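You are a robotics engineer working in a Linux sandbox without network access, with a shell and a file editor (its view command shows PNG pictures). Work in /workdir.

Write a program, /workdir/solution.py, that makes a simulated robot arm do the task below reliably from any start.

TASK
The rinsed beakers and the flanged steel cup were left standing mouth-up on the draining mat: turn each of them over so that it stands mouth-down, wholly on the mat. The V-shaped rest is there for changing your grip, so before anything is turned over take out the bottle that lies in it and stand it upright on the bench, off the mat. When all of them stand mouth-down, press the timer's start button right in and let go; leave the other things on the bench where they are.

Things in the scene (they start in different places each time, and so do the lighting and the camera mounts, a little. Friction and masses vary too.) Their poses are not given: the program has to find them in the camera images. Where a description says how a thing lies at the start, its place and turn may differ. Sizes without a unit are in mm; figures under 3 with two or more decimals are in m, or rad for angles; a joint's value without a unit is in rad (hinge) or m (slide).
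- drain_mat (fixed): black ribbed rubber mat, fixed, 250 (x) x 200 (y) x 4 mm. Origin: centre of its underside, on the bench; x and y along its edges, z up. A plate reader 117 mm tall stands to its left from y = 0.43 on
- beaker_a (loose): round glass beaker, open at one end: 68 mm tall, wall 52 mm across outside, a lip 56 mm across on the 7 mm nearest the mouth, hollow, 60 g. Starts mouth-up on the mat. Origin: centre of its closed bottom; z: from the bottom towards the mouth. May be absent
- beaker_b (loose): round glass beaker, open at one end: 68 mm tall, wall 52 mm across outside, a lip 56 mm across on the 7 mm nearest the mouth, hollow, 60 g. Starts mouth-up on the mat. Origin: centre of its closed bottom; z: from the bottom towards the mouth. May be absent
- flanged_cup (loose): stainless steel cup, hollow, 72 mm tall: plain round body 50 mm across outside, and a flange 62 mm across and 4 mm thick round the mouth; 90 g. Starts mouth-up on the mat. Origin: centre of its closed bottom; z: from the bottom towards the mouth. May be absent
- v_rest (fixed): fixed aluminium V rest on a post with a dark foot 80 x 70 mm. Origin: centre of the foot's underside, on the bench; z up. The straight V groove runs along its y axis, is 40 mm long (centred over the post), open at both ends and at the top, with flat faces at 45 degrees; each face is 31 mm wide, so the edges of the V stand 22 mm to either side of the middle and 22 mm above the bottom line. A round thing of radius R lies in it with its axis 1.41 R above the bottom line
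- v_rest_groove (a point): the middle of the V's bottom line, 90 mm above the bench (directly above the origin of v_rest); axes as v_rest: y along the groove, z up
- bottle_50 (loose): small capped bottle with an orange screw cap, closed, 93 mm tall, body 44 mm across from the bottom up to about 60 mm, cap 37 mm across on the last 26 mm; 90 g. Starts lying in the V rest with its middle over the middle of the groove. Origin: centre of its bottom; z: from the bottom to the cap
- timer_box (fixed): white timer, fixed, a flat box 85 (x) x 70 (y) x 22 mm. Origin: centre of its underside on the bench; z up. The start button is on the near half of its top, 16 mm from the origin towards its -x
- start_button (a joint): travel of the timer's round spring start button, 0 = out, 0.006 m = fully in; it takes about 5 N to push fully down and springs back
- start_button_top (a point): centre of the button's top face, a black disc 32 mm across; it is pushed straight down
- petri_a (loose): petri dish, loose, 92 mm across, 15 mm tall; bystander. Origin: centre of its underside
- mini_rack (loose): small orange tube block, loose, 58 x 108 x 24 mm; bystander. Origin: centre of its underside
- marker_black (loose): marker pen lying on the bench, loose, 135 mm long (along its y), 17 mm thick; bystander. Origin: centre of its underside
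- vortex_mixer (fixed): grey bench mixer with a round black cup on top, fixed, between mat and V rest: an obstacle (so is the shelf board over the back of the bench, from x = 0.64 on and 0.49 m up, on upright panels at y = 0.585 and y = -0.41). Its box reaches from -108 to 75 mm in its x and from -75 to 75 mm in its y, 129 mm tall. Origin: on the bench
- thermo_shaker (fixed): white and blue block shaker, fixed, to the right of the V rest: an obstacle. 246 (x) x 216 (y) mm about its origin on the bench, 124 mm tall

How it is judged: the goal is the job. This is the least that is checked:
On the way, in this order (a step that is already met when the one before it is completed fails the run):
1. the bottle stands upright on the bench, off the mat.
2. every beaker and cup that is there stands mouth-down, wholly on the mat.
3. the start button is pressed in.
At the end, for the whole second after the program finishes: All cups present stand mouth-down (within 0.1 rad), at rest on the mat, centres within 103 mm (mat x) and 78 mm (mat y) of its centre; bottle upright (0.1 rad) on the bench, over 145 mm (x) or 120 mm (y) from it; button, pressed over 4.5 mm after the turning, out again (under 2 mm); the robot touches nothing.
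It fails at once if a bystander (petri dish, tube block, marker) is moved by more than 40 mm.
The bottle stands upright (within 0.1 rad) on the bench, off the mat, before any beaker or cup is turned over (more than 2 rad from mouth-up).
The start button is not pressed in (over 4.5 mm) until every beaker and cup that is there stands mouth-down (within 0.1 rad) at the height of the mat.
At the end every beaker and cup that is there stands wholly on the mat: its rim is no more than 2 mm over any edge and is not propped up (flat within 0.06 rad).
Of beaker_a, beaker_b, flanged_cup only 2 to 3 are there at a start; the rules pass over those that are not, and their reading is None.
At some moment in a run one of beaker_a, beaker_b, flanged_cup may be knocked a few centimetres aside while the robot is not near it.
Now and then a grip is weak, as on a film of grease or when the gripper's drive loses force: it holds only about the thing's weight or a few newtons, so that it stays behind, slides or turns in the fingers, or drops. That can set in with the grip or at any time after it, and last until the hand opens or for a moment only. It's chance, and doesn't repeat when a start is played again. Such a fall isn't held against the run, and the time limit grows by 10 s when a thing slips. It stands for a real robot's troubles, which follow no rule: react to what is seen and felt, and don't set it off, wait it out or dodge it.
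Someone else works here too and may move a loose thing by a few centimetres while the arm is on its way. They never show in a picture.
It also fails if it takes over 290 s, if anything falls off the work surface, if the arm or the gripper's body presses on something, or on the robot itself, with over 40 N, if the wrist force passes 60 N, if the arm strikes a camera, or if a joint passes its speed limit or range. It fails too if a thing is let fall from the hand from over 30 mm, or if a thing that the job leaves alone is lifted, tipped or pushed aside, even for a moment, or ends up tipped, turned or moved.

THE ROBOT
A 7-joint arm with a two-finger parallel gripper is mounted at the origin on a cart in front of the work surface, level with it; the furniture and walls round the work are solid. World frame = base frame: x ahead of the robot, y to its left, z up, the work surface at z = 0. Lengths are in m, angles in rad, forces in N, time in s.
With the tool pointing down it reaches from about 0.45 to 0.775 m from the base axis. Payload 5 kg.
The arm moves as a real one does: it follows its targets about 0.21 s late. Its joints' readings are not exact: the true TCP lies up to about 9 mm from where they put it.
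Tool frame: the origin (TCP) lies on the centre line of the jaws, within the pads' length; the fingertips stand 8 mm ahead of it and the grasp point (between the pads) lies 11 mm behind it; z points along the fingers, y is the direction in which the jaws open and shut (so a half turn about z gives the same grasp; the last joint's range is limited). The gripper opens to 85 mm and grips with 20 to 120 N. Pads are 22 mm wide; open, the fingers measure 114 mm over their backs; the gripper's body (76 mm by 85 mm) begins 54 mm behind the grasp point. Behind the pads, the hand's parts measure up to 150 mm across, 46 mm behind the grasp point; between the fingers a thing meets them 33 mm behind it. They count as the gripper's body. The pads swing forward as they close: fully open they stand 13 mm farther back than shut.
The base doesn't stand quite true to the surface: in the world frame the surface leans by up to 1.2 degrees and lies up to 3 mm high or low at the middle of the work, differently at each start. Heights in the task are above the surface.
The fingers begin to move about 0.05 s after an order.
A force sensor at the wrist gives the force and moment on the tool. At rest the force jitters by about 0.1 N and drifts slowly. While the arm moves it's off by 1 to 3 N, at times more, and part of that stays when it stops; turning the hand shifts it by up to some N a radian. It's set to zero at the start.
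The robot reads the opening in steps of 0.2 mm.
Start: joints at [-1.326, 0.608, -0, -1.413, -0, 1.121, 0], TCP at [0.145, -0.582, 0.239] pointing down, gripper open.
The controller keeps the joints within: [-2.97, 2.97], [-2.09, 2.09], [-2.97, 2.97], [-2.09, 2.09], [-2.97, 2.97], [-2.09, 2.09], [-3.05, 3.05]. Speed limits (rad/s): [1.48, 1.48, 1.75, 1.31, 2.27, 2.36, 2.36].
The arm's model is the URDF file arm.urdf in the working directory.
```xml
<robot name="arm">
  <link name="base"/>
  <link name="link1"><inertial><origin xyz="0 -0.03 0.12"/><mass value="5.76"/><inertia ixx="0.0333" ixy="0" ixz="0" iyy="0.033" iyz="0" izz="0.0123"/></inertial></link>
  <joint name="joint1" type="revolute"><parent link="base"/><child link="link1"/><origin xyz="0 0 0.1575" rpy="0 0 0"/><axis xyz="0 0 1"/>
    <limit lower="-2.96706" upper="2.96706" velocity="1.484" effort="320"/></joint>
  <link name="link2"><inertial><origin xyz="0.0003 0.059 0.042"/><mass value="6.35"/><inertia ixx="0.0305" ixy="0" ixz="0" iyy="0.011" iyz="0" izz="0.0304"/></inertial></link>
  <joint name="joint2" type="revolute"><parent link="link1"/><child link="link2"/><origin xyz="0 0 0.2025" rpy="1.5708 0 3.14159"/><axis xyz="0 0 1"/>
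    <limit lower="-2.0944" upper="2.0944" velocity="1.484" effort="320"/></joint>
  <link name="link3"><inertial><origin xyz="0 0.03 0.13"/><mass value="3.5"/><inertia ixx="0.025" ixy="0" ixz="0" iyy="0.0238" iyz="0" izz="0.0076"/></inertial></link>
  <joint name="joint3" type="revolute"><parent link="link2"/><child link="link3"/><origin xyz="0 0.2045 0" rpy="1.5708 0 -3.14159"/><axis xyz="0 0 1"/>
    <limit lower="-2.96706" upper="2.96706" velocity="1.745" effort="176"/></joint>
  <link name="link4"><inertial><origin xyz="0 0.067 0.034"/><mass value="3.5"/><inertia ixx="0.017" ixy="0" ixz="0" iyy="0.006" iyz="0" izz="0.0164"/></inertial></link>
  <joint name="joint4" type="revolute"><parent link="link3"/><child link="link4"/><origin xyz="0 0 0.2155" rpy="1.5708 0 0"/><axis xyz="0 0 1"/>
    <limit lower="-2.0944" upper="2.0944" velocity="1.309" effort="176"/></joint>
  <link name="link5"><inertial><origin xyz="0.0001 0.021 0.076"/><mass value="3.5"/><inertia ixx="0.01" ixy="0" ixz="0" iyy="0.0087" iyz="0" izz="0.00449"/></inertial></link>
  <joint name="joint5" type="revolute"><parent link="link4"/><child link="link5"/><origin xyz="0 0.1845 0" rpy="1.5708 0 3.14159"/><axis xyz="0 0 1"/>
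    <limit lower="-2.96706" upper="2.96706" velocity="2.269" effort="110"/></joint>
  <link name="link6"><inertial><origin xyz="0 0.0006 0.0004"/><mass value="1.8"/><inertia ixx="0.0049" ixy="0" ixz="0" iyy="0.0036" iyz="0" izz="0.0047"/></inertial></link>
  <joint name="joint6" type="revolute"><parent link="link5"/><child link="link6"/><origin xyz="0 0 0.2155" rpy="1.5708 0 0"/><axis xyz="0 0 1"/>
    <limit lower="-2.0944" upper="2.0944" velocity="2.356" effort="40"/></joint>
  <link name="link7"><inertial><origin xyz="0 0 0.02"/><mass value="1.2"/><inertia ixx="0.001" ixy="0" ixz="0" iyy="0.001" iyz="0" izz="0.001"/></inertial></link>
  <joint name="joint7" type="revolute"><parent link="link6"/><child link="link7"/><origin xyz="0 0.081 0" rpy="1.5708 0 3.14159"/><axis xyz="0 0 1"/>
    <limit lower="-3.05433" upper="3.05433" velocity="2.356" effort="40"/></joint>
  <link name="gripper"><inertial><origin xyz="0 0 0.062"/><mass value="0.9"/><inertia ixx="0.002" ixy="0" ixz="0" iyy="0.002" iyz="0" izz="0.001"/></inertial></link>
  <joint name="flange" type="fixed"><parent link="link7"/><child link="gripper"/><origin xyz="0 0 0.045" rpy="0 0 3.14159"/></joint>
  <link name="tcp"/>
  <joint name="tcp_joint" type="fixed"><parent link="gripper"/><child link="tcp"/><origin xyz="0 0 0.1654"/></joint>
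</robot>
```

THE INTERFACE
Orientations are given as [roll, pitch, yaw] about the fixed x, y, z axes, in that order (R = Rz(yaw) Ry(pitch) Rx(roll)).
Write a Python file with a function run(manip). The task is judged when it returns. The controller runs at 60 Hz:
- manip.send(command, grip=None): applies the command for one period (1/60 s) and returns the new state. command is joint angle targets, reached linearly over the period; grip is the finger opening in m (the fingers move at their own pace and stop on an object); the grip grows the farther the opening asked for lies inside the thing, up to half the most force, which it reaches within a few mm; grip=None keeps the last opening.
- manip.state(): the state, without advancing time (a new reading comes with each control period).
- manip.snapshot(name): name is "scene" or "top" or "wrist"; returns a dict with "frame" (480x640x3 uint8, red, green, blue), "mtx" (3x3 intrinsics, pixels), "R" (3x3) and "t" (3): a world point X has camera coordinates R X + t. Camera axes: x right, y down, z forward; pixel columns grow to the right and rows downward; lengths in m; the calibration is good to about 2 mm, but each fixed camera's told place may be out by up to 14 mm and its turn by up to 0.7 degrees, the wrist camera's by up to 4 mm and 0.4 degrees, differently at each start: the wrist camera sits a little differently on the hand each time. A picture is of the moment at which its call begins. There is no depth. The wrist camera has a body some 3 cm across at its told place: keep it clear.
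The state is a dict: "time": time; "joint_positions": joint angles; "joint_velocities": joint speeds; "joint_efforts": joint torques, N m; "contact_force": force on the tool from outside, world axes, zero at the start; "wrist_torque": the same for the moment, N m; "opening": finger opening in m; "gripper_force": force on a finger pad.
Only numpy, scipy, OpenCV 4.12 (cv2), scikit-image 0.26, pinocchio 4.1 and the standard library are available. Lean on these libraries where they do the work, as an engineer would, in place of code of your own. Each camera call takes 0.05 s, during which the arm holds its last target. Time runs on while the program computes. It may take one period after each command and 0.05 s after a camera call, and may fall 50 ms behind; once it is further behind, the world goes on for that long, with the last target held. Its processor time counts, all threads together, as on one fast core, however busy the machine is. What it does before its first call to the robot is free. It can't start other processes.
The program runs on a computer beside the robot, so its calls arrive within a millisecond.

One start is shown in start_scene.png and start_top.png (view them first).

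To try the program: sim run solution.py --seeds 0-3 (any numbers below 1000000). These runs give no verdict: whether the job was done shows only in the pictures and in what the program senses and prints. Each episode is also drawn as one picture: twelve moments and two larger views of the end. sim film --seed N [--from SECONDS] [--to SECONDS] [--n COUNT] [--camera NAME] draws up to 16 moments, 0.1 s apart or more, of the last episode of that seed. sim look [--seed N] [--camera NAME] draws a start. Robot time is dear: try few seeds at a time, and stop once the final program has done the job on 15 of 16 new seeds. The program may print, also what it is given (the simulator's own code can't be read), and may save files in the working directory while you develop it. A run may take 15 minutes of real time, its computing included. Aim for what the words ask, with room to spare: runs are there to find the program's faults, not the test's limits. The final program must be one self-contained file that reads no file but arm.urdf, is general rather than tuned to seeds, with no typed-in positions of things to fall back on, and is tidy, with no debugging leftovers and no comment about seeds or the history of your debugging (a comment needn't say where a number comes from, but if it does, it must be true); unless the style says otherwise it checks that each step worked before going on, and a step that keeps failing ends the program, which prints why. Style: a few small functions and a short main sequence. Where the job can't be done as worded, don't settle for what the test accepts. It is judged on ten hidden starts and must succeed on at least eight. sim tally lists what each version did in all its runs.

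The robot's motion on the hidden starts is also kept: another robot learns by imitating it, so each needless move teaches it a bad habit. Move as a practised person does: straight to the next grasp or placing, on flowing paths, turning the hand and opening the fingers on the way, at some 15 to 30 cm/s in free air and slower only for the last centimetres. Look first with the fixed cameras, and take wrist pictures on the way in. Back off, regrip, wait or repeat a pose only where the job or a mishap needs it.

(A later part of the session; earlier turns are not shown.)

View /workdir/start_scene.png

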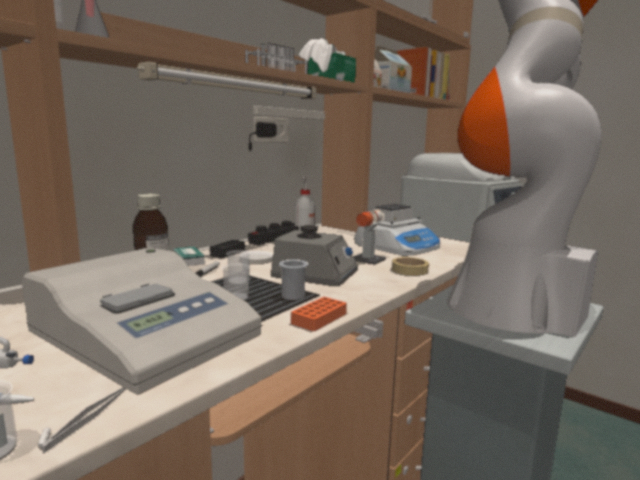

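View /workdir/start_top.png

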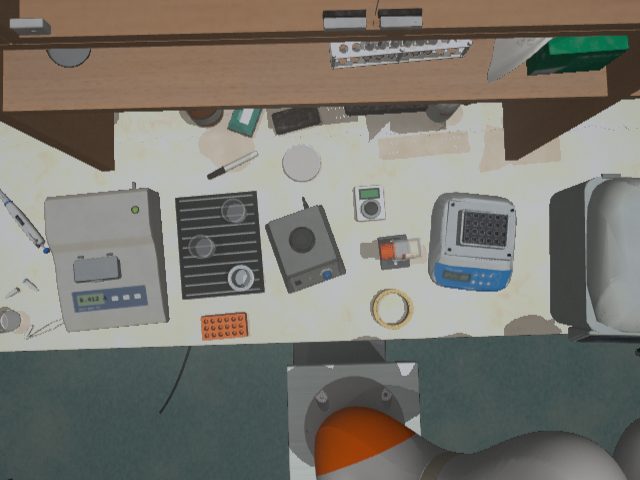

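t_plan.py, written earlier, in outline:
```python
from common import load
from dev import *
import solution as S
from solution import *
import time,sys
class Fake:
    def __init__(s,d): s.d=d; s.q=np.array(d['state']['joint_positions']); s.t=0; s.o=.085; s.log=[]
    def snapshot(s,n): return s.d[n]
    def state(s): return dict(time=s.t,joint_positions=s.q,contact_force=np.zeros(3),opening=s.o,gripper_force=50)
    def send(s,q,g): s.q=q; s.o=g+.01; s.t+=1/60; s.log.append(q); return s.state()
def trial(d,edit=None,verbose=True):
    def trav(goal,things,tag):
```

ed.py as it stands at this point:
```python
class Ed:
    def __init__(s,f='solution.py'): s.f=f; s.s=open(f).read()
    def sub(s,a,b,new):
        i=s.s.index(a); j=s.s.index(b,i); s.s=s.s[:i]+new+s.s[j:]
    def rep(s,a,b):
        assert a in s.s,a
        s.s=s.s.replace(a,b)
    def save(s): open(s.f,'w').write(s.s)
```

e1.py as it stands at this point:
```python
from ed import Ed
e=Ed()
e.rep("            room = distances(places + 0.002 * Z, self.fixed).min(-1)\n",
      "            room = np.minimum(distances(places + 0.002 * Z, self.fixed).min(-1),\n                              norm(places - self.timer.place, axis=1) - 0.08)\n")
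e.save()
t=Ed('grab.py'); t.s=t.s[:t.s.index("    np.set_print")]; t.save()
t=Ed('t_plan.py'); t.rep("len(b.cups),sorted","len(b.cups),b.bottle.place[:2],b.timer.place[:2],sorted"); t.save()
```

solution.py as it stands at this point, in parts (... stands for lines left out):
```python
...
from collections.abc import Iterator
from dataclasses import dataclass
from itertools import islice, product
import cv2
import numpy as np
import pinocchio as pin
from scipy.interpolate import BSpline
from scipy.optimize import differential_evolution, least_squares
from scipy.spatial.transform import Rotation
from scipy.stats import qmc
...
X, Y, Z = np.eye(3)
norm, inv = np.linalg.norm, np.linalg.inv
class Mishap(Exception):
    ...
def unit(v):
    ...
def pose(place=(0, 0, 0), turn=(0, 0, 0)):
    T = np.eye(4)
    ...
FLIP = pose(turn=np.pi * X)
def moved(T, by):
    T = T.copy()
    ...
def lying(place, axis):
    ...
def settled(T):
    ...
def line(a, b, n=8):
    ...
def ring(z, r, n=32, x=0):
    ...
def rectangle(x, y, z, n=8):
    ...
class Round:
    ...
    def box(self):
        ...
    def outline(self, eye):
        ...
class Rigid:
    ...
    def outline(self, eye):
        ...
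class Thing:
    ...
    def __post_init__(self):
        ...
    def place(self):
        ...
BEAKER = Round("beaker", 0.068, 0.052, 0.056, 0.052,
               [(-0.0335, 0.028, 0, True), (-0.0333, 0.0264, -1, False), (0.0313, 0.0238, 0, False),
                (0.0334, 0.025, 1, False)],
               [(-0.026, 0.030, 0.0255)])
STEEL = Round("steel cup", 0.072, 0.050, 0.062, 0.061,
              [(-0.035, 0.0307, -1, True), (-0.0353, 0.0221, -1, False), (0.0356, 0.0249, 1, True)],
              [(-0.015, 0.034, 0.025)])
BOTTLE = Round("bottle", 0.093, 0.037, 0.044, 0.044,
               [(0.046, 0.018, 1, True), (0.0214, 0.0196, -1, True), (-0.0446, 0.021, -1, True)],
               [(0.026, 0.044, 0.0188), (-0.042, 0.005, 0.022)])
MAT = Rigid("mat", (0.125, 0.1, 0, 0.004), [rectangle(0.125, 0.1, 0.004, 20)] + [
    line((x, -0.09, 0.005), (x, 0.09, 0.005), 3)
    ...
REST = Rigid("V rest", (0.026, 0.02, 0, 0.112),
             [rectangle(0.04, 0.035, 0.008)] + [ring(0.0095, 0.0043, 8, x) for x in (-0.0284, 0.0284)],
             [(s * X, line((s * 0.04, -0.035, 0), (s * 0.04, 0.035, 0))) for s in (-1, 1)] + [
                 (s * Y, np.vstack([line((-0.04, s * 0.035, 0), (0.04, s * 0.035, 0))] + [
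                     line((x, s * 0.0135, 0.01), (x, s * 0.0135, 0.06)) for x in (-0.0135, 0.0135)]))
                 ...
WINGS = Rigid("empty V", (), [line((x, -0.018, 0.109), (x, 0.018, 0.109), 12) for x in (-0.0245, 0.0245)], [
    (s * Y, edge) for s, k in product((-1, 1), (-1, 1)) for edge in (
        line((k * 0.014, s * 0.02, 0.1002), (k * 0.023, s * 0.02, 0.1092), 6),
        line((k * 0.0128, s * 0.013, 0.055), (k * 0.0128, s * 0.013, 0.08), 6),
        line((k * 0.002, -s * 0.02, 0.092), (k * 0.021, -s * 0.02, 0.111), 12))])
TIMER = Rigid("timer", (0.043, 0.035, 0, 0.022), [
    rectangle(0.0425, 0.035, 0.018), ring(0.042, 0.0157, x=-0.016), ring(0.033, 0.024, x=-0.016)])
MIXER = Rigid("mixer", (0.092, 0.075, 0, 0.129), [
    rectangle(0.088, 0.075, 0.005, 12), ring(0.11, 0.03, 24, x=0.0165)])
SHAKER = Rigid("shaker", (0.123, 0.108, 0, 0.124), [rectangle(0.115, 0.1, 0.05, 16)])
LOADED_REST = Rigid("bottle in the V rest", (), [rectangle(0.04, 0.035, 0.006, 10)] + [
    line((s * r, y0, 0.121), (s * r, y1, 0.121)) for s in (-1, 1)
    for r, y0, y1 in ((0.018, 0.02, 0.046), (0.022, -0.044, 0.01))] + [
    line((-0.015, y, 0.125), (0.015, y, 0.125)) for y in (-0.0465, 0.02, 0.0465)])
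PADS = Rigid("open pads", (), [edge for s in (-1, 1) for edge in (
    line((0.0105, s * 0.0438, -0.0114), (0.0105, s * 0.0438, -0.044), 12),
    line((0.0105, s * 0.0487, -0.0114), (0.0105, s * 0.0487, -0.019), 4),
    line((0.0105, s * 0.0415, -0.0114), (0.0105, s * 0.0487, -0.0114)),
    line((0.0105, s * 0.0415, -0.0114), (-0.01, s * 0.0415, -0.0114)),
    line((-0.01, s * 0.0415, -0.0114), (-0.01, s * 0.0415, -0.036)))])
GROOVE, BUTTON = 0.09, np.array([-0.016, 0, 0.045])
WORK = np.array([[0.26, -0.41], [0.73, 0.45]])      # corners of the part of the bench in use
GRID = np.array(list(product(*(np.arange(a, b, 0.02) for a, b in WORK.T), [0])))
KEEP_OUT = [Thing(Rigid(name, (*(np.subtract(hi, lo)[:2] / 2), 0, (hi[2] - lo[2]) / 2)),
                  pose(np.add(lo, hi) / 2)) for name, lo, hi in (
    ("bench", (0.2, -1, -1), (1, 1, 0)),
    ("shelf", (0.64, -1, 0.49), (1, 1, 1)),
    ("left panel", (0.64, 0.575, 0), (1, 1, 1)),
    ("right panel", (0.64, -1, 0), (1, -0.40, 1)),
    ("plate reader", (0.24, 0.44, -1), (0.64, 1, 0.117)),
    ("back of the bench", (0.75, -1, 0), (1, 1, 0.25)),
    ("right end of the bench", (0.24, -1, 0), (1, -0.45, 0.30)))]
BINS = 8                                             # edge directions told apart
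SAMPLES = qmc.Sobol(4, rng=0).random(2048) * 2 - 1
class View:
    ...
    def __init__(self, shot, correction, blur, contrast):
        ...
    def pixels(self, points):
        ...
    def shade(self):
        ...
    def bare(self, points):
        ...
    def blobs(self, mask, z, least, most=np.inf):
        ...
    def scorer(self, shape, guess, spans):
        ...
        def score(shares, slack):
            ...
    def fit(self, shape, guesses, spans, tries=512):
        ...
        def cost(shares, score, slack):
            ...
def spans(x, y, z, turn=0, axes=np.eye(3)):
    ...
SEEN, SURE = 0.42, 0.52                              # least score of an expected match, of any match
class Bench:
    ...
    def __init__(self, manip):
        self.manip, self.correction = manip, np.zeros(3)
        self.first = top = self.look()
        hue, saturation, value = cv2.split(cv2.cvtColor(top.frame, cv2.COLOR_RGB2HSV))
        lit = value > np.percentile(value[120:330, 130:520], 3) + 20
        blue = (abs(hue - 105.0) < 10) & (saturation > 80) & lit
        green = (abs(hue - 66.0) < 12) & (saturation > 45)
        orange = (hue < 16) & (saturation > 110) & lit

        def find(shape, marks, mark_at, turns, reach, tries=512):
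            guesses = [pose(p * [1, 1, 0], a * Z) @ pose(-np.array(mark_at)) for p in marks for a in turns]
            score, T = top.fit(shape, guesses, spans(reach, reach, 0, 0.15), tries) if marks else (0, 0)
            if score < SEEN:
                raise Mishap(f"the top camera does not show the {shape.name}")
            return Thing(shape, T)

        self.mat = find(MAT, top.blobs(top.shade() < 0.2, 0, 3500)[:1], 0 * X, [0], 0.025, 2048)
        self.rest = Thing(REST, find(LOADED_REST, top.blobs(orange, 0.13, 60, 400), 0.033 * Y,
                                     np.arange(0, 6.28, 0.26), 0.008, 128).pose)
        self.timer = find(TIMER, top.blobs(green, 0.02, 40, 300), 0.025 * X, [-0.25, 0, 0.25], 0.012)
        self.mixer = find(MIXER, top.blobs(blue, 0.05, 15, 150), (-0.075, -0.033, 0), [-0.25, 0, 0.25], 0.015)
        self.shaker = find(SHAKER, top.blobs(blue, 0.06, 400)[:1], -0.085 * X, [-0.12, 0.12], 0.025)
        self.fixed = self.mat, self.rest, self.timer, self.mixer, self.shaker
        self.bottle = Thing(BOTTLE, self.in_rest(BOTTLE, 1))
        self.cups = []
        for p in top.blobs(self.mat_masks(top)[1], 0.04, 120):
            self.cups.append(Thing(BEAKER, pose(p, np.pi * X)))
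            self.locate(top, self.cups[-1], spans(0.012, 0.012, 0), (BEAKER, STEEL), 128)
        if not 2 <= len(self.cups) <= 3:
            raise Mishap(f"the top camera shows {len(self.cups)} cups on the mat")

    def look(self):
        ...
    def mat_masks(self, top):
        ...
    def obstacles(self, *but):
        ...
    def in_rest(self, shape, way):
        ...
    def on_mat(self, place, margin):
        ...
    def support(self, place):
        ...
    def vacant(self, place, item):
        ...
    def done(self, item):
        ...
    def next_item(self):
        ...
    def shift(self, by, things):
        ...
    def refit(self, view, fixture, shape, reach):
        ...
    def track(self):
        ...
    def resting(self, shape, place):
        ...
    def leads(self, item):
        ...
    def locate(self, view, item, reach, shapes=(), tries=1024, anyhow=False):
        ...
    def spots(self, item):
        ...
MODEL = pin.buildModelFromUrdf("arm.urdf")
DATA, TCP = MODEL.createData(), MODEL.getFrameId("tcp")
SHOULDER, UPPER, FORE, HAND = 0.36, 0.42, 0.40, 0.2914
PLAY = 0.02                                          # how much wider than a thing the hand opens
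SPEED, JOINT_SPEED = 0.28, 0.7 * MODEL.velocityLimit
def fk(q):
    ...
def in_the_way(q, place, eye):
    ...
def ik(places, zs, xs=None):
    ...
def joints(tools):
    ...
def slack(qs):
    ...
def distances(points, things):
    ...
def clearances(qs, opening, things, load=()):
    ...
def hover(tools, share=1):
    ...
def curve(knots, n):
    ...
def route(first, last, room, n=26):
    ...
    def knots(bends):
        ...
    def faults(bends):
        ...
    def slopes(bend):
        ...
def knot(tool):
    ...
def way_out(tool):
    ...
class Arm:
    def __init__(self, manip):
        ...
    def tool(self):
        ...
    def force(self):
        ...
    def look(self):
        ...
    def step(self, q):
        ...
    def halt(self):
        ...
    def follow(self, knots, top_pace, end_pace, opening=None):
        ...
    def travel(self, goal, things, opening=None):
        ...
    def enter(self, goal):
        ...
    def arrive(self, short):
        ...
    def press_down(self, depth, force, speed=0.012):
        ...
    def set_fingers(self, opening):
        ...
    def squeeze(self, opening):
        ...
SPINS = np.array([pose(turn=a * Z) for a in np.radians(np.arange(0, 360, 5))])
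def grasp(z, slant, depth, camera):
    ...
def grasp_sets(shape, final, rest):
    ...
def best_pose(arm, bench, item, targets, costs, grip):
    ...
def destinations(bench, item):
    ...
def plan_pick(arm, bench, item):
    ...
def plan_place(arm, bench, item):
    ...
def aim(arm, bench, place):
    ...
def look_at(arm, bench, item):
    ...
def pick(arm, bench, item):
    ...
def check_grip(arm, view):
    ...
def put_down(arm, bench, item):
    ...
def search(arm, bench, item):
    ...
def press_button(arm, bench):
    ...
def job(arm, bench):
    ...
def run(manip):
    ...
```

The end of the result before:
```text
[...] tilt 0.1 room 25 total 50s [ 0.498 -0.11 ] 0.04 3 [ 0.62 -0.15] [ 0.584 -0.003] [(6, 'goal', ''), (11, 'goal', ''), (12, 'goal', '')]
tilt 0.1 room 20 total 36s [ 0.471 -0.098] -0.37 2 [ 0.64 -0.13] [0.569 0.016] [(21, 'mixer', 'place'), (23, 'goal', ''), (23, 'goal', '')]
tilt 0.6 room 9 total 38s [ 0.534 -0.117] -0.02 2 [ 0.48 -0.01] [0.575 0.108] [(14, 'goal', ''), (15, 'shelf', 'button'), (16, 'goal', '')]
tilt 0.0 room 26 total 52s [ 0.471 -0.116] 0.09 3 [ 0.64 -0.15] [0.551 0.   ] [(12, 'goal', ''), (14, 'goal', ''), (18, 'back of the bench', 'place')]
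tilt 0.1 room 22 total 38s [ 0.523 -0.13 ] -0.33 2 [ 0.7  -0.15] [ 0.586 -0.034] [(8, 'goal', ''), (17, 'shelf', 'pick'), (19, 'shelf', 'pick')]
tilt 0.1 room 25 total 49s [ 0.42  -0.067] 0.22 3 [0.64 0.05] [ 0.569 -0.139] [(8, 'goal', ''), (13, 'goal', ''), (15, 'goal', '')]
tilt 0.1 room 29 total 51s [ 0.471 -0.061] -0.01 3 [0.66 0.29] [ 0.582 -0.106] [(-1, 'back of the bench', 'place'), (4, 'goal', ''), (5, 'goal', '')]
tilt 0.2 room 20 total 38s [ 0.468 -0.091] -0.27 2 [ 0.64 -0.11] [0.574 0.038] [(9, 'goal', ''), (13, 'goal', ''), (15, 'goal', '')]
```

```bash
cd /workdir && cat > t_spot.py <<'EOF'
from t_plan import *
ims=[]
for k,d in enumerate(load()):
    m=Fake(d); arm,b=Arm(m),Bench(m); o=[]
    for n in range(8):
        item=b.next_item()
        if not item: break
        g=plan_pick(arm,b,item); arm.grip=g
        for T0 in (item.pose,None):
            if T0 is None: T0=plan_place(arm,b,item)
            T=T0@g; arm.q=joints(T[None])[0]
            for t in b.obstacles(item,b.support(T0[:3,3])):
                c=clearances(joints(np.array([T,hover(T)])),item.shape.wide+PLAY,[t])
                if c.min()<.008: o.append(f'{n}{"p" if T0 is item.pose else "d"} {t.shape.name} {c.min()*1e3:.0f} ball{c.min(0).argmin()}')
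        item.pose=settled(T0)
    if o: print(k,o)
    im=b.first.frame[:,:,::-1].copy(); u=b.first.pixels(ring(0,.022)[:,:3]+b.bottle.place*[1,1,0]); cv2.polylines(im,[u.round().astype(np.int32)],True,(0,0,255),1)
    im=im[105:300,185:505].copy(); cv2.putText(im,str(k),(3,14),0,.5,(0,255,255),1); ims.append(im)
sheet(ims,6,'o.png')
EOF
OMP_NUM_THREADS=1 python t_spot.py
```

View /workdir/o.png

```text
3 ['5p steel cup 7 ball6']
4 ['5p mixer 7 ball10']
5 ['3p steel cup 6 ball8', '5p mixer 7 ball10']
10 ['5p plate reader 8 ball3']
15 ['3p steel cup 7 ball8', '5p mixer 7 ball10']
16 ['5p beaker 8 ball6']
18 ['5p steel cup 7 ball6']
20 ['1p beaker 8 ball8']
21 ['3p steel cup 3 ball8', '5p beaker 6 ball6']
23 ['5p steel cup 2 ball8']
28 ['5p beaker 5 ball6']
31 ['5p plate reader 6 ball3']
33 ['5p steel cup 6 ball8']
34 ['5p plate reader 6 ball3']
36 ['5p beaker 4 ball8']
42 ['5p beaker 6 ball6']
46 ['3p steel cup 8 ball6']
48 ['3p back of the bench 4 ball11', '3p mixer 5 ball2', '5p beaker 5 ball6']
```

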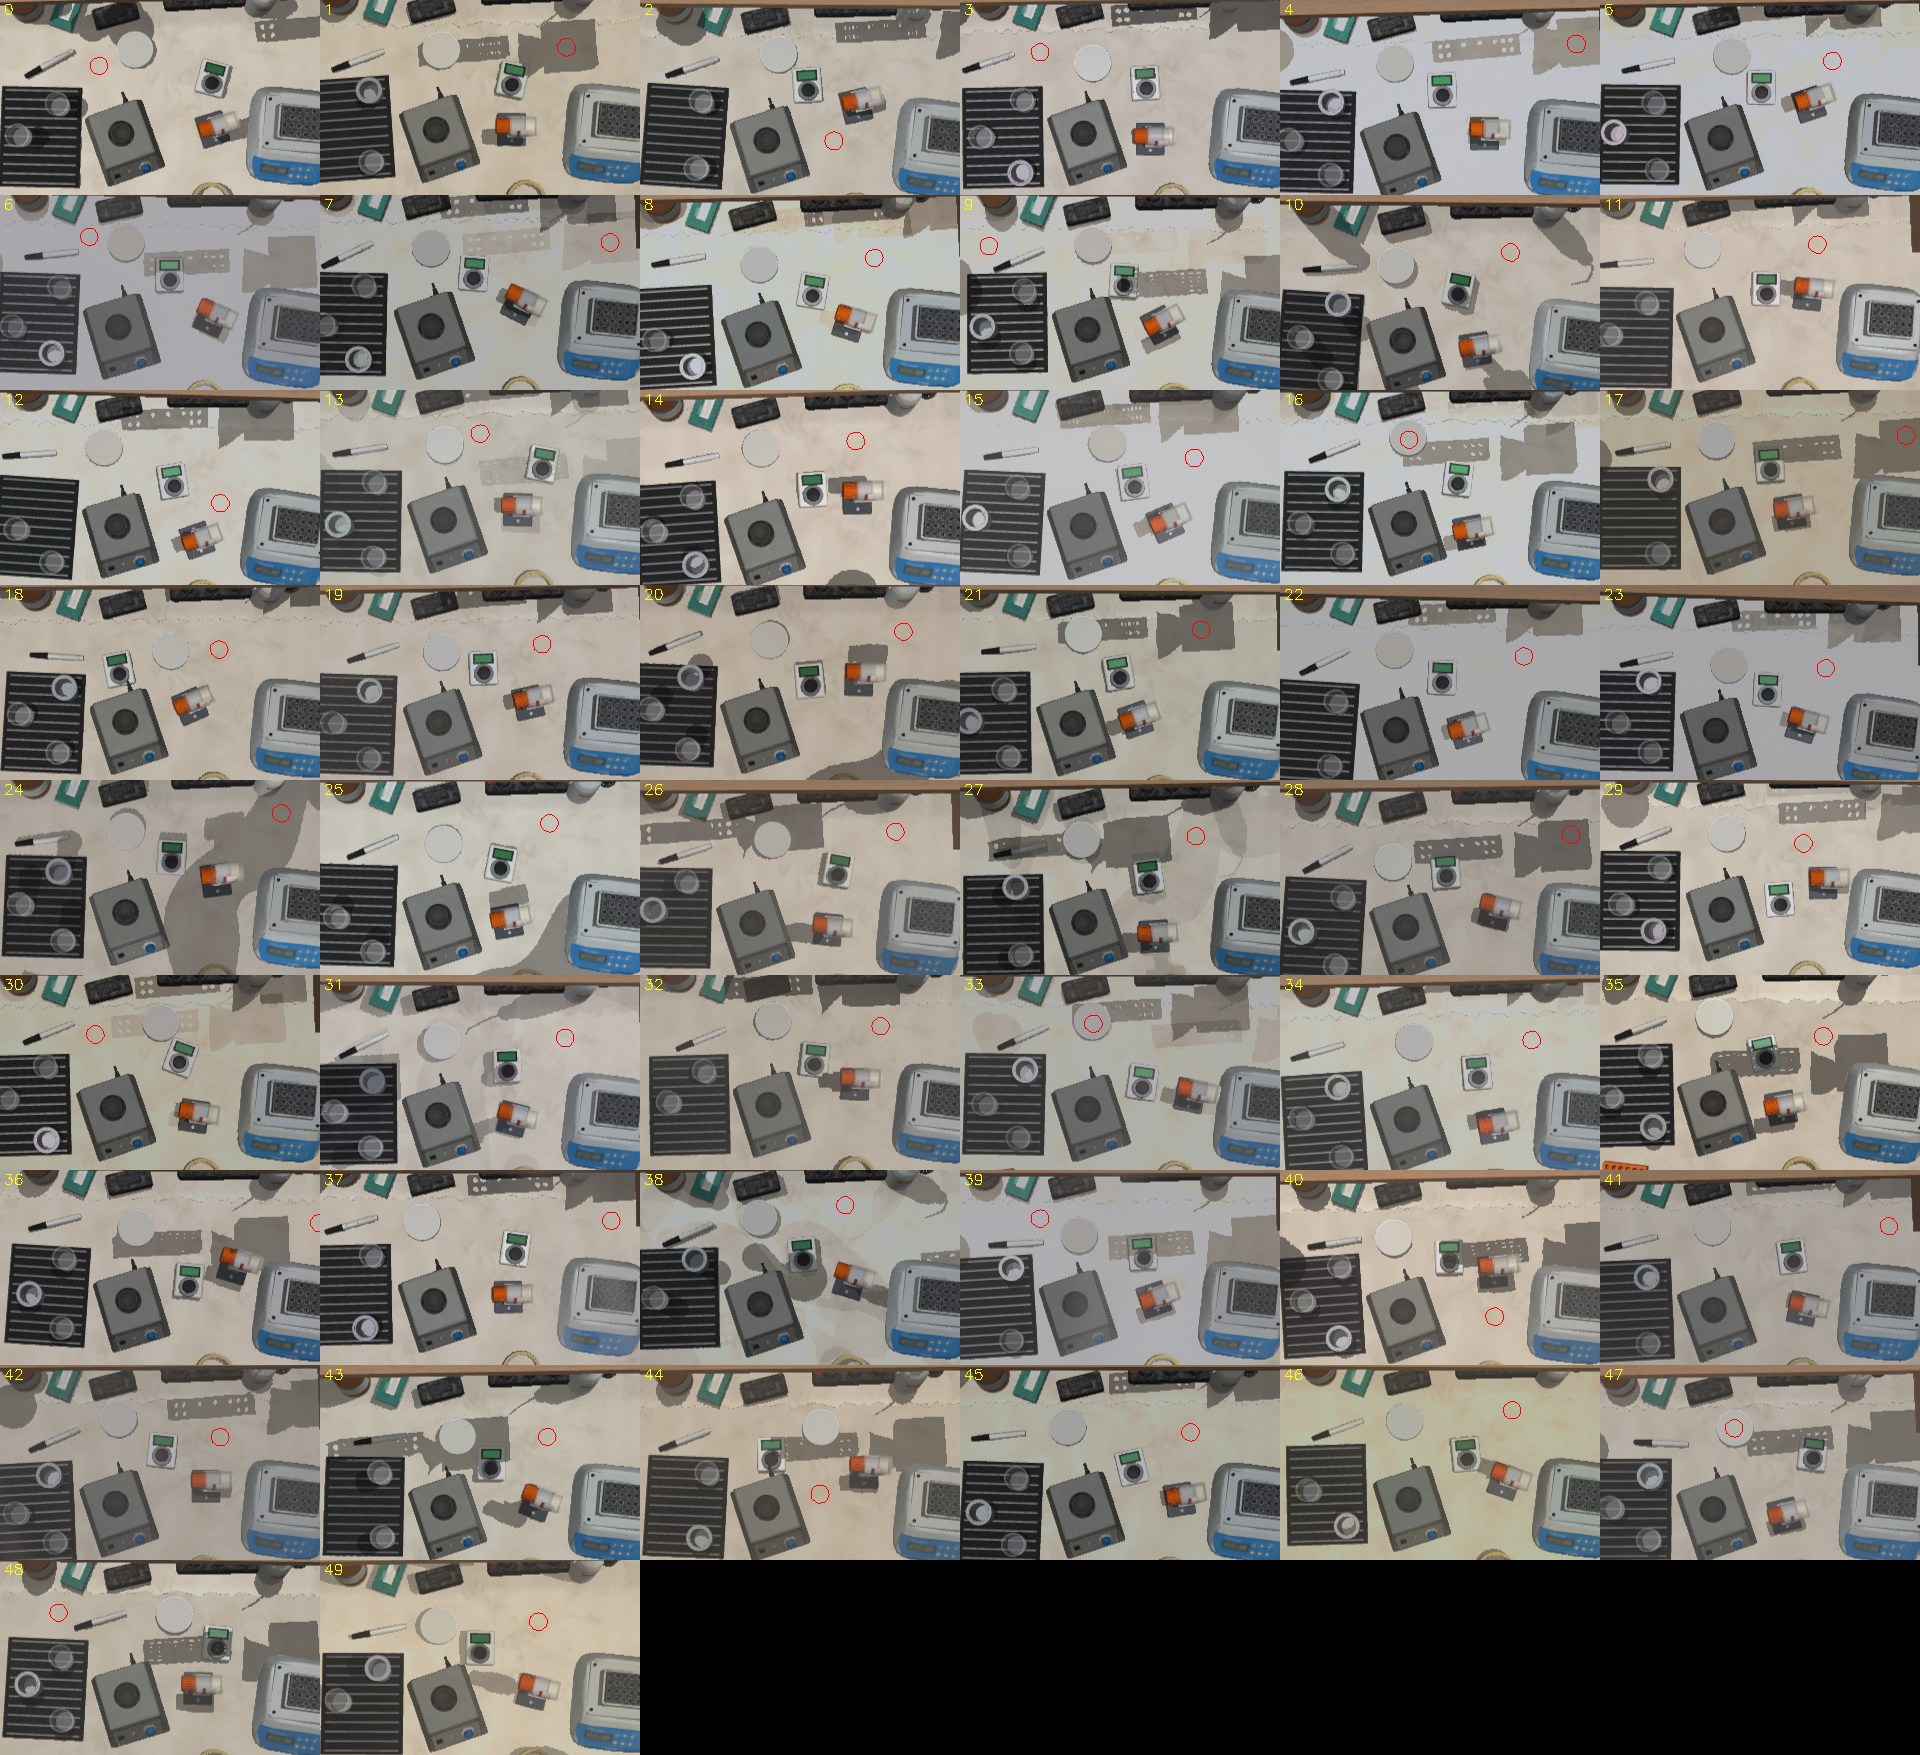

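```bash
cd /workdir && cat > t_by.py <<'EOF'
from t_plan import *
PETRI=Rigid("petri dish",(0,0,.046,.015),[ring(.012,.046,48)])
MARKER=Rigid("marker",(.009,.068,0,.017),[line((x,-.062,.009),(x,.062,.009),16) for x in(-.008,.008)]+[line((-.006,y,.009),(.006,y,.009),3) for y in (-.0675,.0675)])
ims=[]
for k,d in enumerate(load()):
    b=Bench(Fake(d)); top=b.first; t=time.process_time()
    c=GRID[(abs(top.bare(GRID)-.04)<.014)&(GRID[:,0]>.42)]
    s,T=top.fit(PETRI,[pose(p) for p in c],spans(.014,.014,0),32)
    marks=[p for p in top.blobs(top.shade()<.25,.01,40,250) if distances(p,b.fixed).min()>.015]
    s2,T2=top.fit(MARKER,[pose(p*[1,1,0],a*Z)@pose(-.045*Y) for p in marks for a in np.arange(0,6.28,.26)],spans(.006,.015,0,.15),64) if marks else (0,np.eye(4))
    print(k,len(c),f'{s:.2f}',T[:2,3],len(marks),f'{s2:.2f}',T2[:2,3],f'{time.process_time()-t:.2f}')
    im=top.frame[:,:,::-1].copy()
    for S_,X_ in((PETRI,T),(MARKER,T2)):
        for u in top.pixels(S_.outline(Z)[:,:3]@X_[:3,:3].T+X_[:3,3]).round().astype(int): im[u[1],u[0]]=(0,0,255)
    im=im[110:230,175:415].copy(); cv2.putText(im,str(k),(3,14),0,.5,(0,255,255),1); ims.append(im)
sheet(ims,7,'o.png')
EOF
OMP_NUM_THREADS=1 python t_by.py
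```

View /workdir/o.png

```text
0 142 0.80 [0.677 0.078] 1 0.71 [0.648 0.297] 0.17
1 104 0.79 [0.639 0.116] 1 0.80 [0.612 0.321] 0.16
2 122 0.82 [0.676 0.086] 1 0.79 [0.641 0.296] 0.16
3 136 0.83 [0.63  0.079] 1 0.74 [0.633 0.334] 0.17
4 90 0.85 [0.643 0.115] 1 0.73 [0.621 0.304] 0.17
5 103 0.76 [0.654 0.082] 1 0.72 [0.641 0.288] 0.15
6 82 0.81 [0.66  0.096] 1 0.76 [0.629 0.279] 0.17
7 78 0.77 [0.646 0.112] 0 0.00 [0. 0.] 0.09
8 104 0.75 [0.627 0.097] 1 0.77 [0.643 0.299] 0.17
9 47 0.79 [0.678 0.107] 0 0.00 [0. 0.] 0.09
10 99 0.82 [0.623 0.134] 2 0.68 [0.603 0.291] 0.18
11 119 0.74 [0.656 0.139] 1 0.76 [0.624 0.328] 0.17
12 108 0.75 [0.649 0.164] 1 0.78 [0.629 0.347] 0.17
13 74 0.83 [0.654 0.117] 1 0.76 [0.642 0.324] 0.17
14 130 0.76 [0.664 0.128] 1 0.75 [0.638 0.293] 0.18
15 114 0.73 [0.658 0.065] 2 0.76 [0.632 0.296] 0.18
16 84 0.74 [0.659 0.094] 1 0.78 [0.627 0.275] 0.18
17 63 0.83 [0.64  0.133] 1 0.76 [0.619 0.312] 0.16
18 128 0.72 [0.638 0.01 ] 1 0.75 [0.626 0.298] 0.17
19 127 0.79 [0.643 0.119] 1 0.78 [0.641 0.291] 0.26
20 133 0.76 [0.648 0.106] 1 0.80 [0.637 0.342] 0.19
21 120 0.78 [0.686 0.085] 1 0.77 [0.643 0.269] 0.22
22 125 0.77 [0.642 0.115] 1 0.76 [0.613 0.287] 0.17
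23 135 0.84 [0.616 0.094] 0 0.00 [0. 0.] 0.11
24 115 0.81 [0.657 0.115] 1 0.70 [0.635 0.319] 0.17
25 119 0.80 [0.644 0.094] 1 0.77 [0.643 0.268] 0.18
26 121 0.84 [0.657 0.06 ] 1 0.53 [0.709 0.29 ] 0.19
27 85 0.83 [0.652 0.117] 1 0.70 [0.629 0.268] 0.17
28 67 0.77 [0.618 0.129] 0 0.00 [0. 0.] 0.09
29 90 0.77 [0.644 0.103] 0 0.00 [0. 0.] 0.09
30 105 0.77 [ 0.662 -0.033] 1 0.80 [0.642 0.243] 0.17
31 99 0.82 [0.632 0.098] 1 0.82 [0.62  0.289] 0.16
32 136 0.76 [0.674 0.1  ] 2 0.79 [0.624 0.28 ] 0.23
33 60 0.76 [0.665 0.112] 0 0.00 [0. 0.] 0.09
34 115 0.75 [0.641 0.086] 1 0.78 [0.625 0.323] 0.17
35 79 0.80 [0.665 0.119] 0 0.00 [0. 0.] 0.10
36 77 0.85 [0.635 0.108] 1 0.78 [0.64  0.313] 0.17
37 110 0.77 [0.656 0.165] 1 0.75 [0.646 0.336] 0.16
38 57 0.77 [0.67 0.11] 0 0.00 [0. 0.] 0.09
39 64 0.80 [0.613 0.112] 1 0.77 [0.593 0.265] 0.16
40 80 0.86 [0.641 0.137] 1 0.75 [0.627 0.282] 0.16
41 134 0.77 [0.653 0.114] 1 0.74 [0.619 0.317] 0.19
42 105 0.73 [0.661 0.098] 2 0.75 [0.612 0.261] 0.19
43 97 0.84 [0.643 0.097] 1 0.66 [0.64  0.293] 0.17
44 92 0.81 [ 0.644 -0.013] 0 0.00 [0. 0.] 0.10
45 132 0.74 [0.652 0.155] 1 0.77 [0.631 0.326] 0.18
46 122 0.78 [0.664 0.118] 0 0.00 [0. 0.] 0.13
47 95 0.84 [0.64  0.048] 1 0.77 [0.603 0.232] 0.17
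48 84 0.80 [ 0.655 -0.003] 1 0.78 [0.637 0.182] 0.19
49 121 0.79 [0.632 0.136] 1 0.71 [0.623 0.283] 0.17
```

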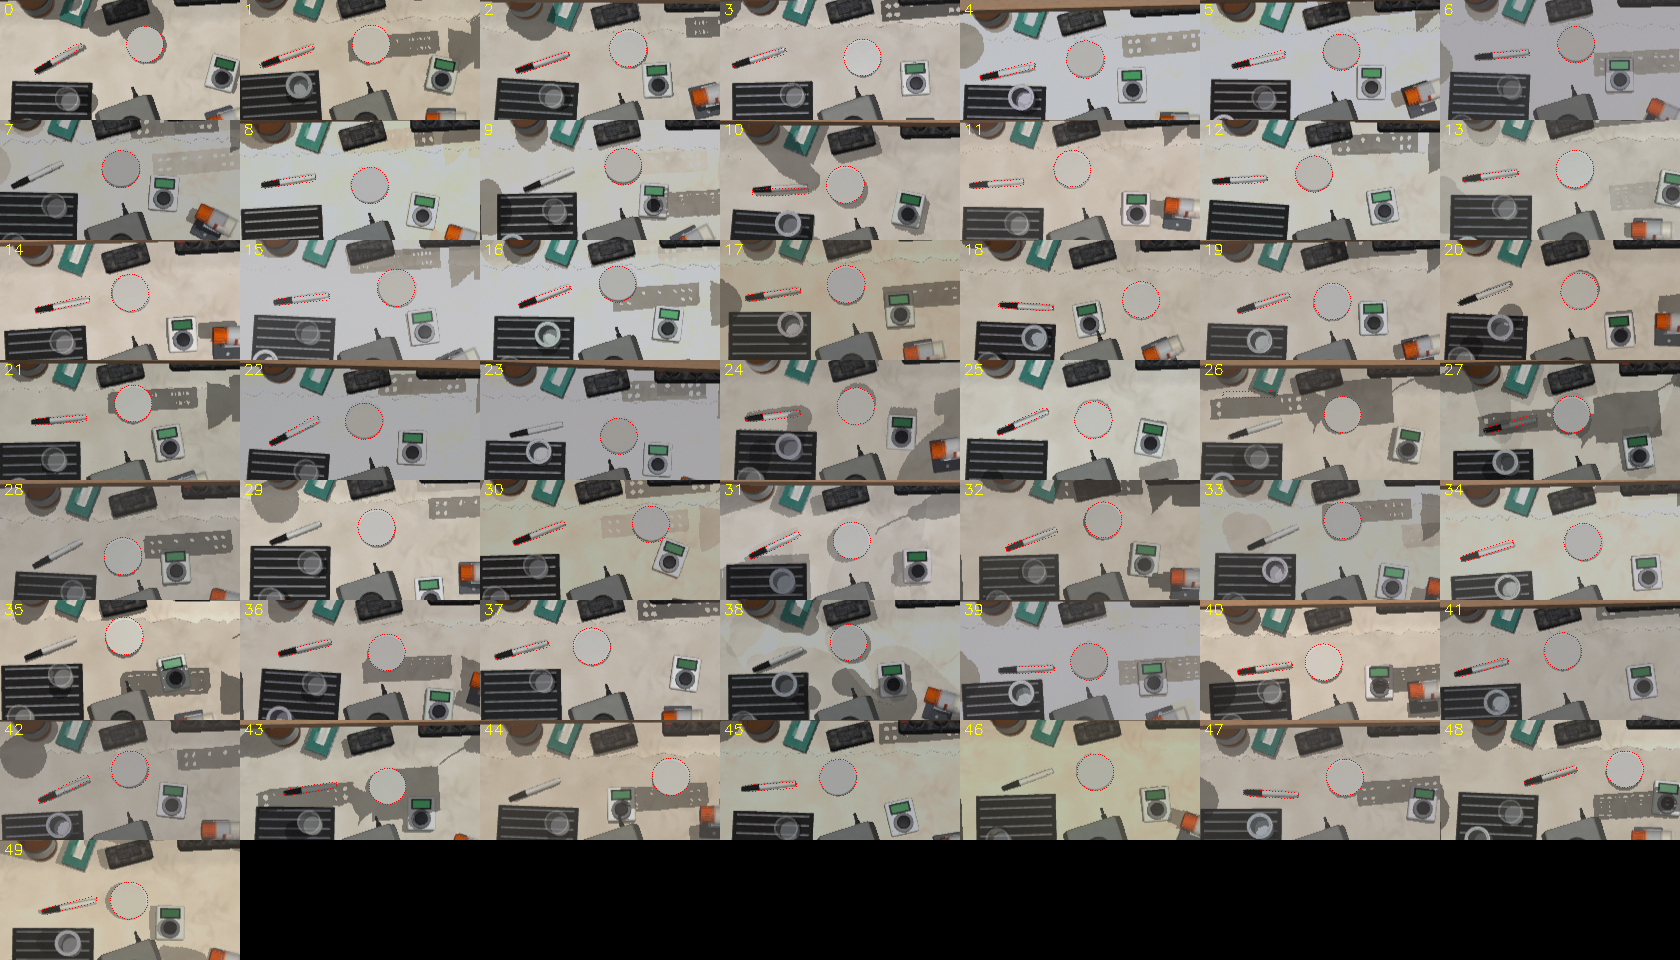

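```bash
cd /workdir && cat > e1.py <<'EOF'
from ed import Ed
e=Ed()
e.rep('LOADED_REST = ','''PETRI = Rigid("petri dish", (0, 0, 0.046, 0.015), [ring(0.012, 0.046, 48)])
LOADED_REST = ''')
e.rep('''        self.fixed = self.mat, self.rest, self.timer, self.mixer, self.shaker
''','''        gaps = GRID[(abs(top.bare(GRID) - 0.04) < 0.014) & (norm(GRID, axis=1) > 0.42)]
        self.petri = find(PETRI, list(gaps), 0 * X, [0], 0.014, 64)
        self.fixed = self.mat, self.rest, self.timer, self.mixer, self.shaker, self.petri
''')
e.sub("            room = np.minimum(distances(places","        else:\n            grid","""            berths = [{self.mat: 0.12, self.timer: 0.04}.get(t, 0) for t in self.fixed]
            room = (distances(places + 0.002 * Z, self.fixed) - berths).min(-1)
            costs = (50 * np.maximum(0.05 - bare, 0) + 80 * np.maximum(0.09 - room, 0)
                     + 8 * norm(places - item.home, axis=1))
            costs[(room < 0.045) | (norm(places, axis=1) < 0.45) | (places[:, 0] > WORK[1, 0] - 0.04)] = np.inf
""")
e.save()
EOF
python e1.py; OMP_NUM_THREADS=1 python t_spot.py; OMP_NUM_THREADS=1 python t_plan.py 0 50 | cut -c1-18,56-170 | grep -E "MISHAP|\[\(-?[0-9]," | grep -v "\[([0-9], 'goal', ''), ([0-9]*, 'goal', ''), ([0-9]*, 'goal'"
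```

View /workdir/o.png

```text
3 ['5p steel cup 7 ball6']
4 ['5p mixer 7 ball10']
5 ['3p steel cup 6 ball8', '5p mixer 7 ball10']
10 ['5p plate reader 8 ball3']
15 ['3p steel cup 7 ball8', '5p mixer 7 ball10']
16 ['5p beaker 8 ball6']
18 ['5p steel cup 7 ball6']
20 ['1p beaker 8 ball8']
21 ['3p steel cup 3 ball8', '5p beaker 6 ball6']
23 ['5p steel cup 2 ball8']
28 ['5p beaker 5 ball6']
31 ['5p plate reader 6 ball3']
33 ['5p steel cup 6 ball8']
34 ['5p plate reader 6 ball3']
36 ['5p beaker 4 ball8']
42 ['5p beaker 6 ball6']
46 ['3p steel cup 8 ball6']
48 ['3p back of the bench 4 ball11', '3p mixer 5 ball2', '5p beaker 5 ball6']
tilt 0.0 room 30 t66 -0.21] [ 0.558 -0.004] [(2, 'goal', ''), (6, 'back of the bench', 'place'), (10, 'back of the bench', 'pick')]
tilt 0.1 room 44 t68 -0.27] [ 0.579 -0.101] [(9, 'back of the bench', 'place'), (9, 'goal', ''), (13, 'goal', '')]
tilt 0.1 room 15 t68 -0.31] [0.59 0.  ] [(5, 'goal', ''), (14, 'goal', ''), (16, 'plate reader', 'place')]
tilt 0.0 room 25 t68 -0.11] [ 0.511 -0.01 ] [(6, 'goal', ''), (16, 'back of the bench', 'place'), (18, 'back of the bench', 'pick')]
tilt 0.0 room 35 t68 -0.09] [ 0.505 -0.023] [(4, 'goal', ''), (8, 'goal', ''), (10, 'shelf', 'pick')]
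tilt 0.1 room 22 t68 -0.19] [ 0.586 -0.034] [(8, 'goal', ''), (17, 'shelf', 'pick'), (19, 'shelf', 'pick')]
tilt 0.1 room 29 t68 -0.27] [ 0.582 -0.106] [(-1, 'back of the bench', 'place'), (4, 'goal', ''), (5, 'goal', '')]
```

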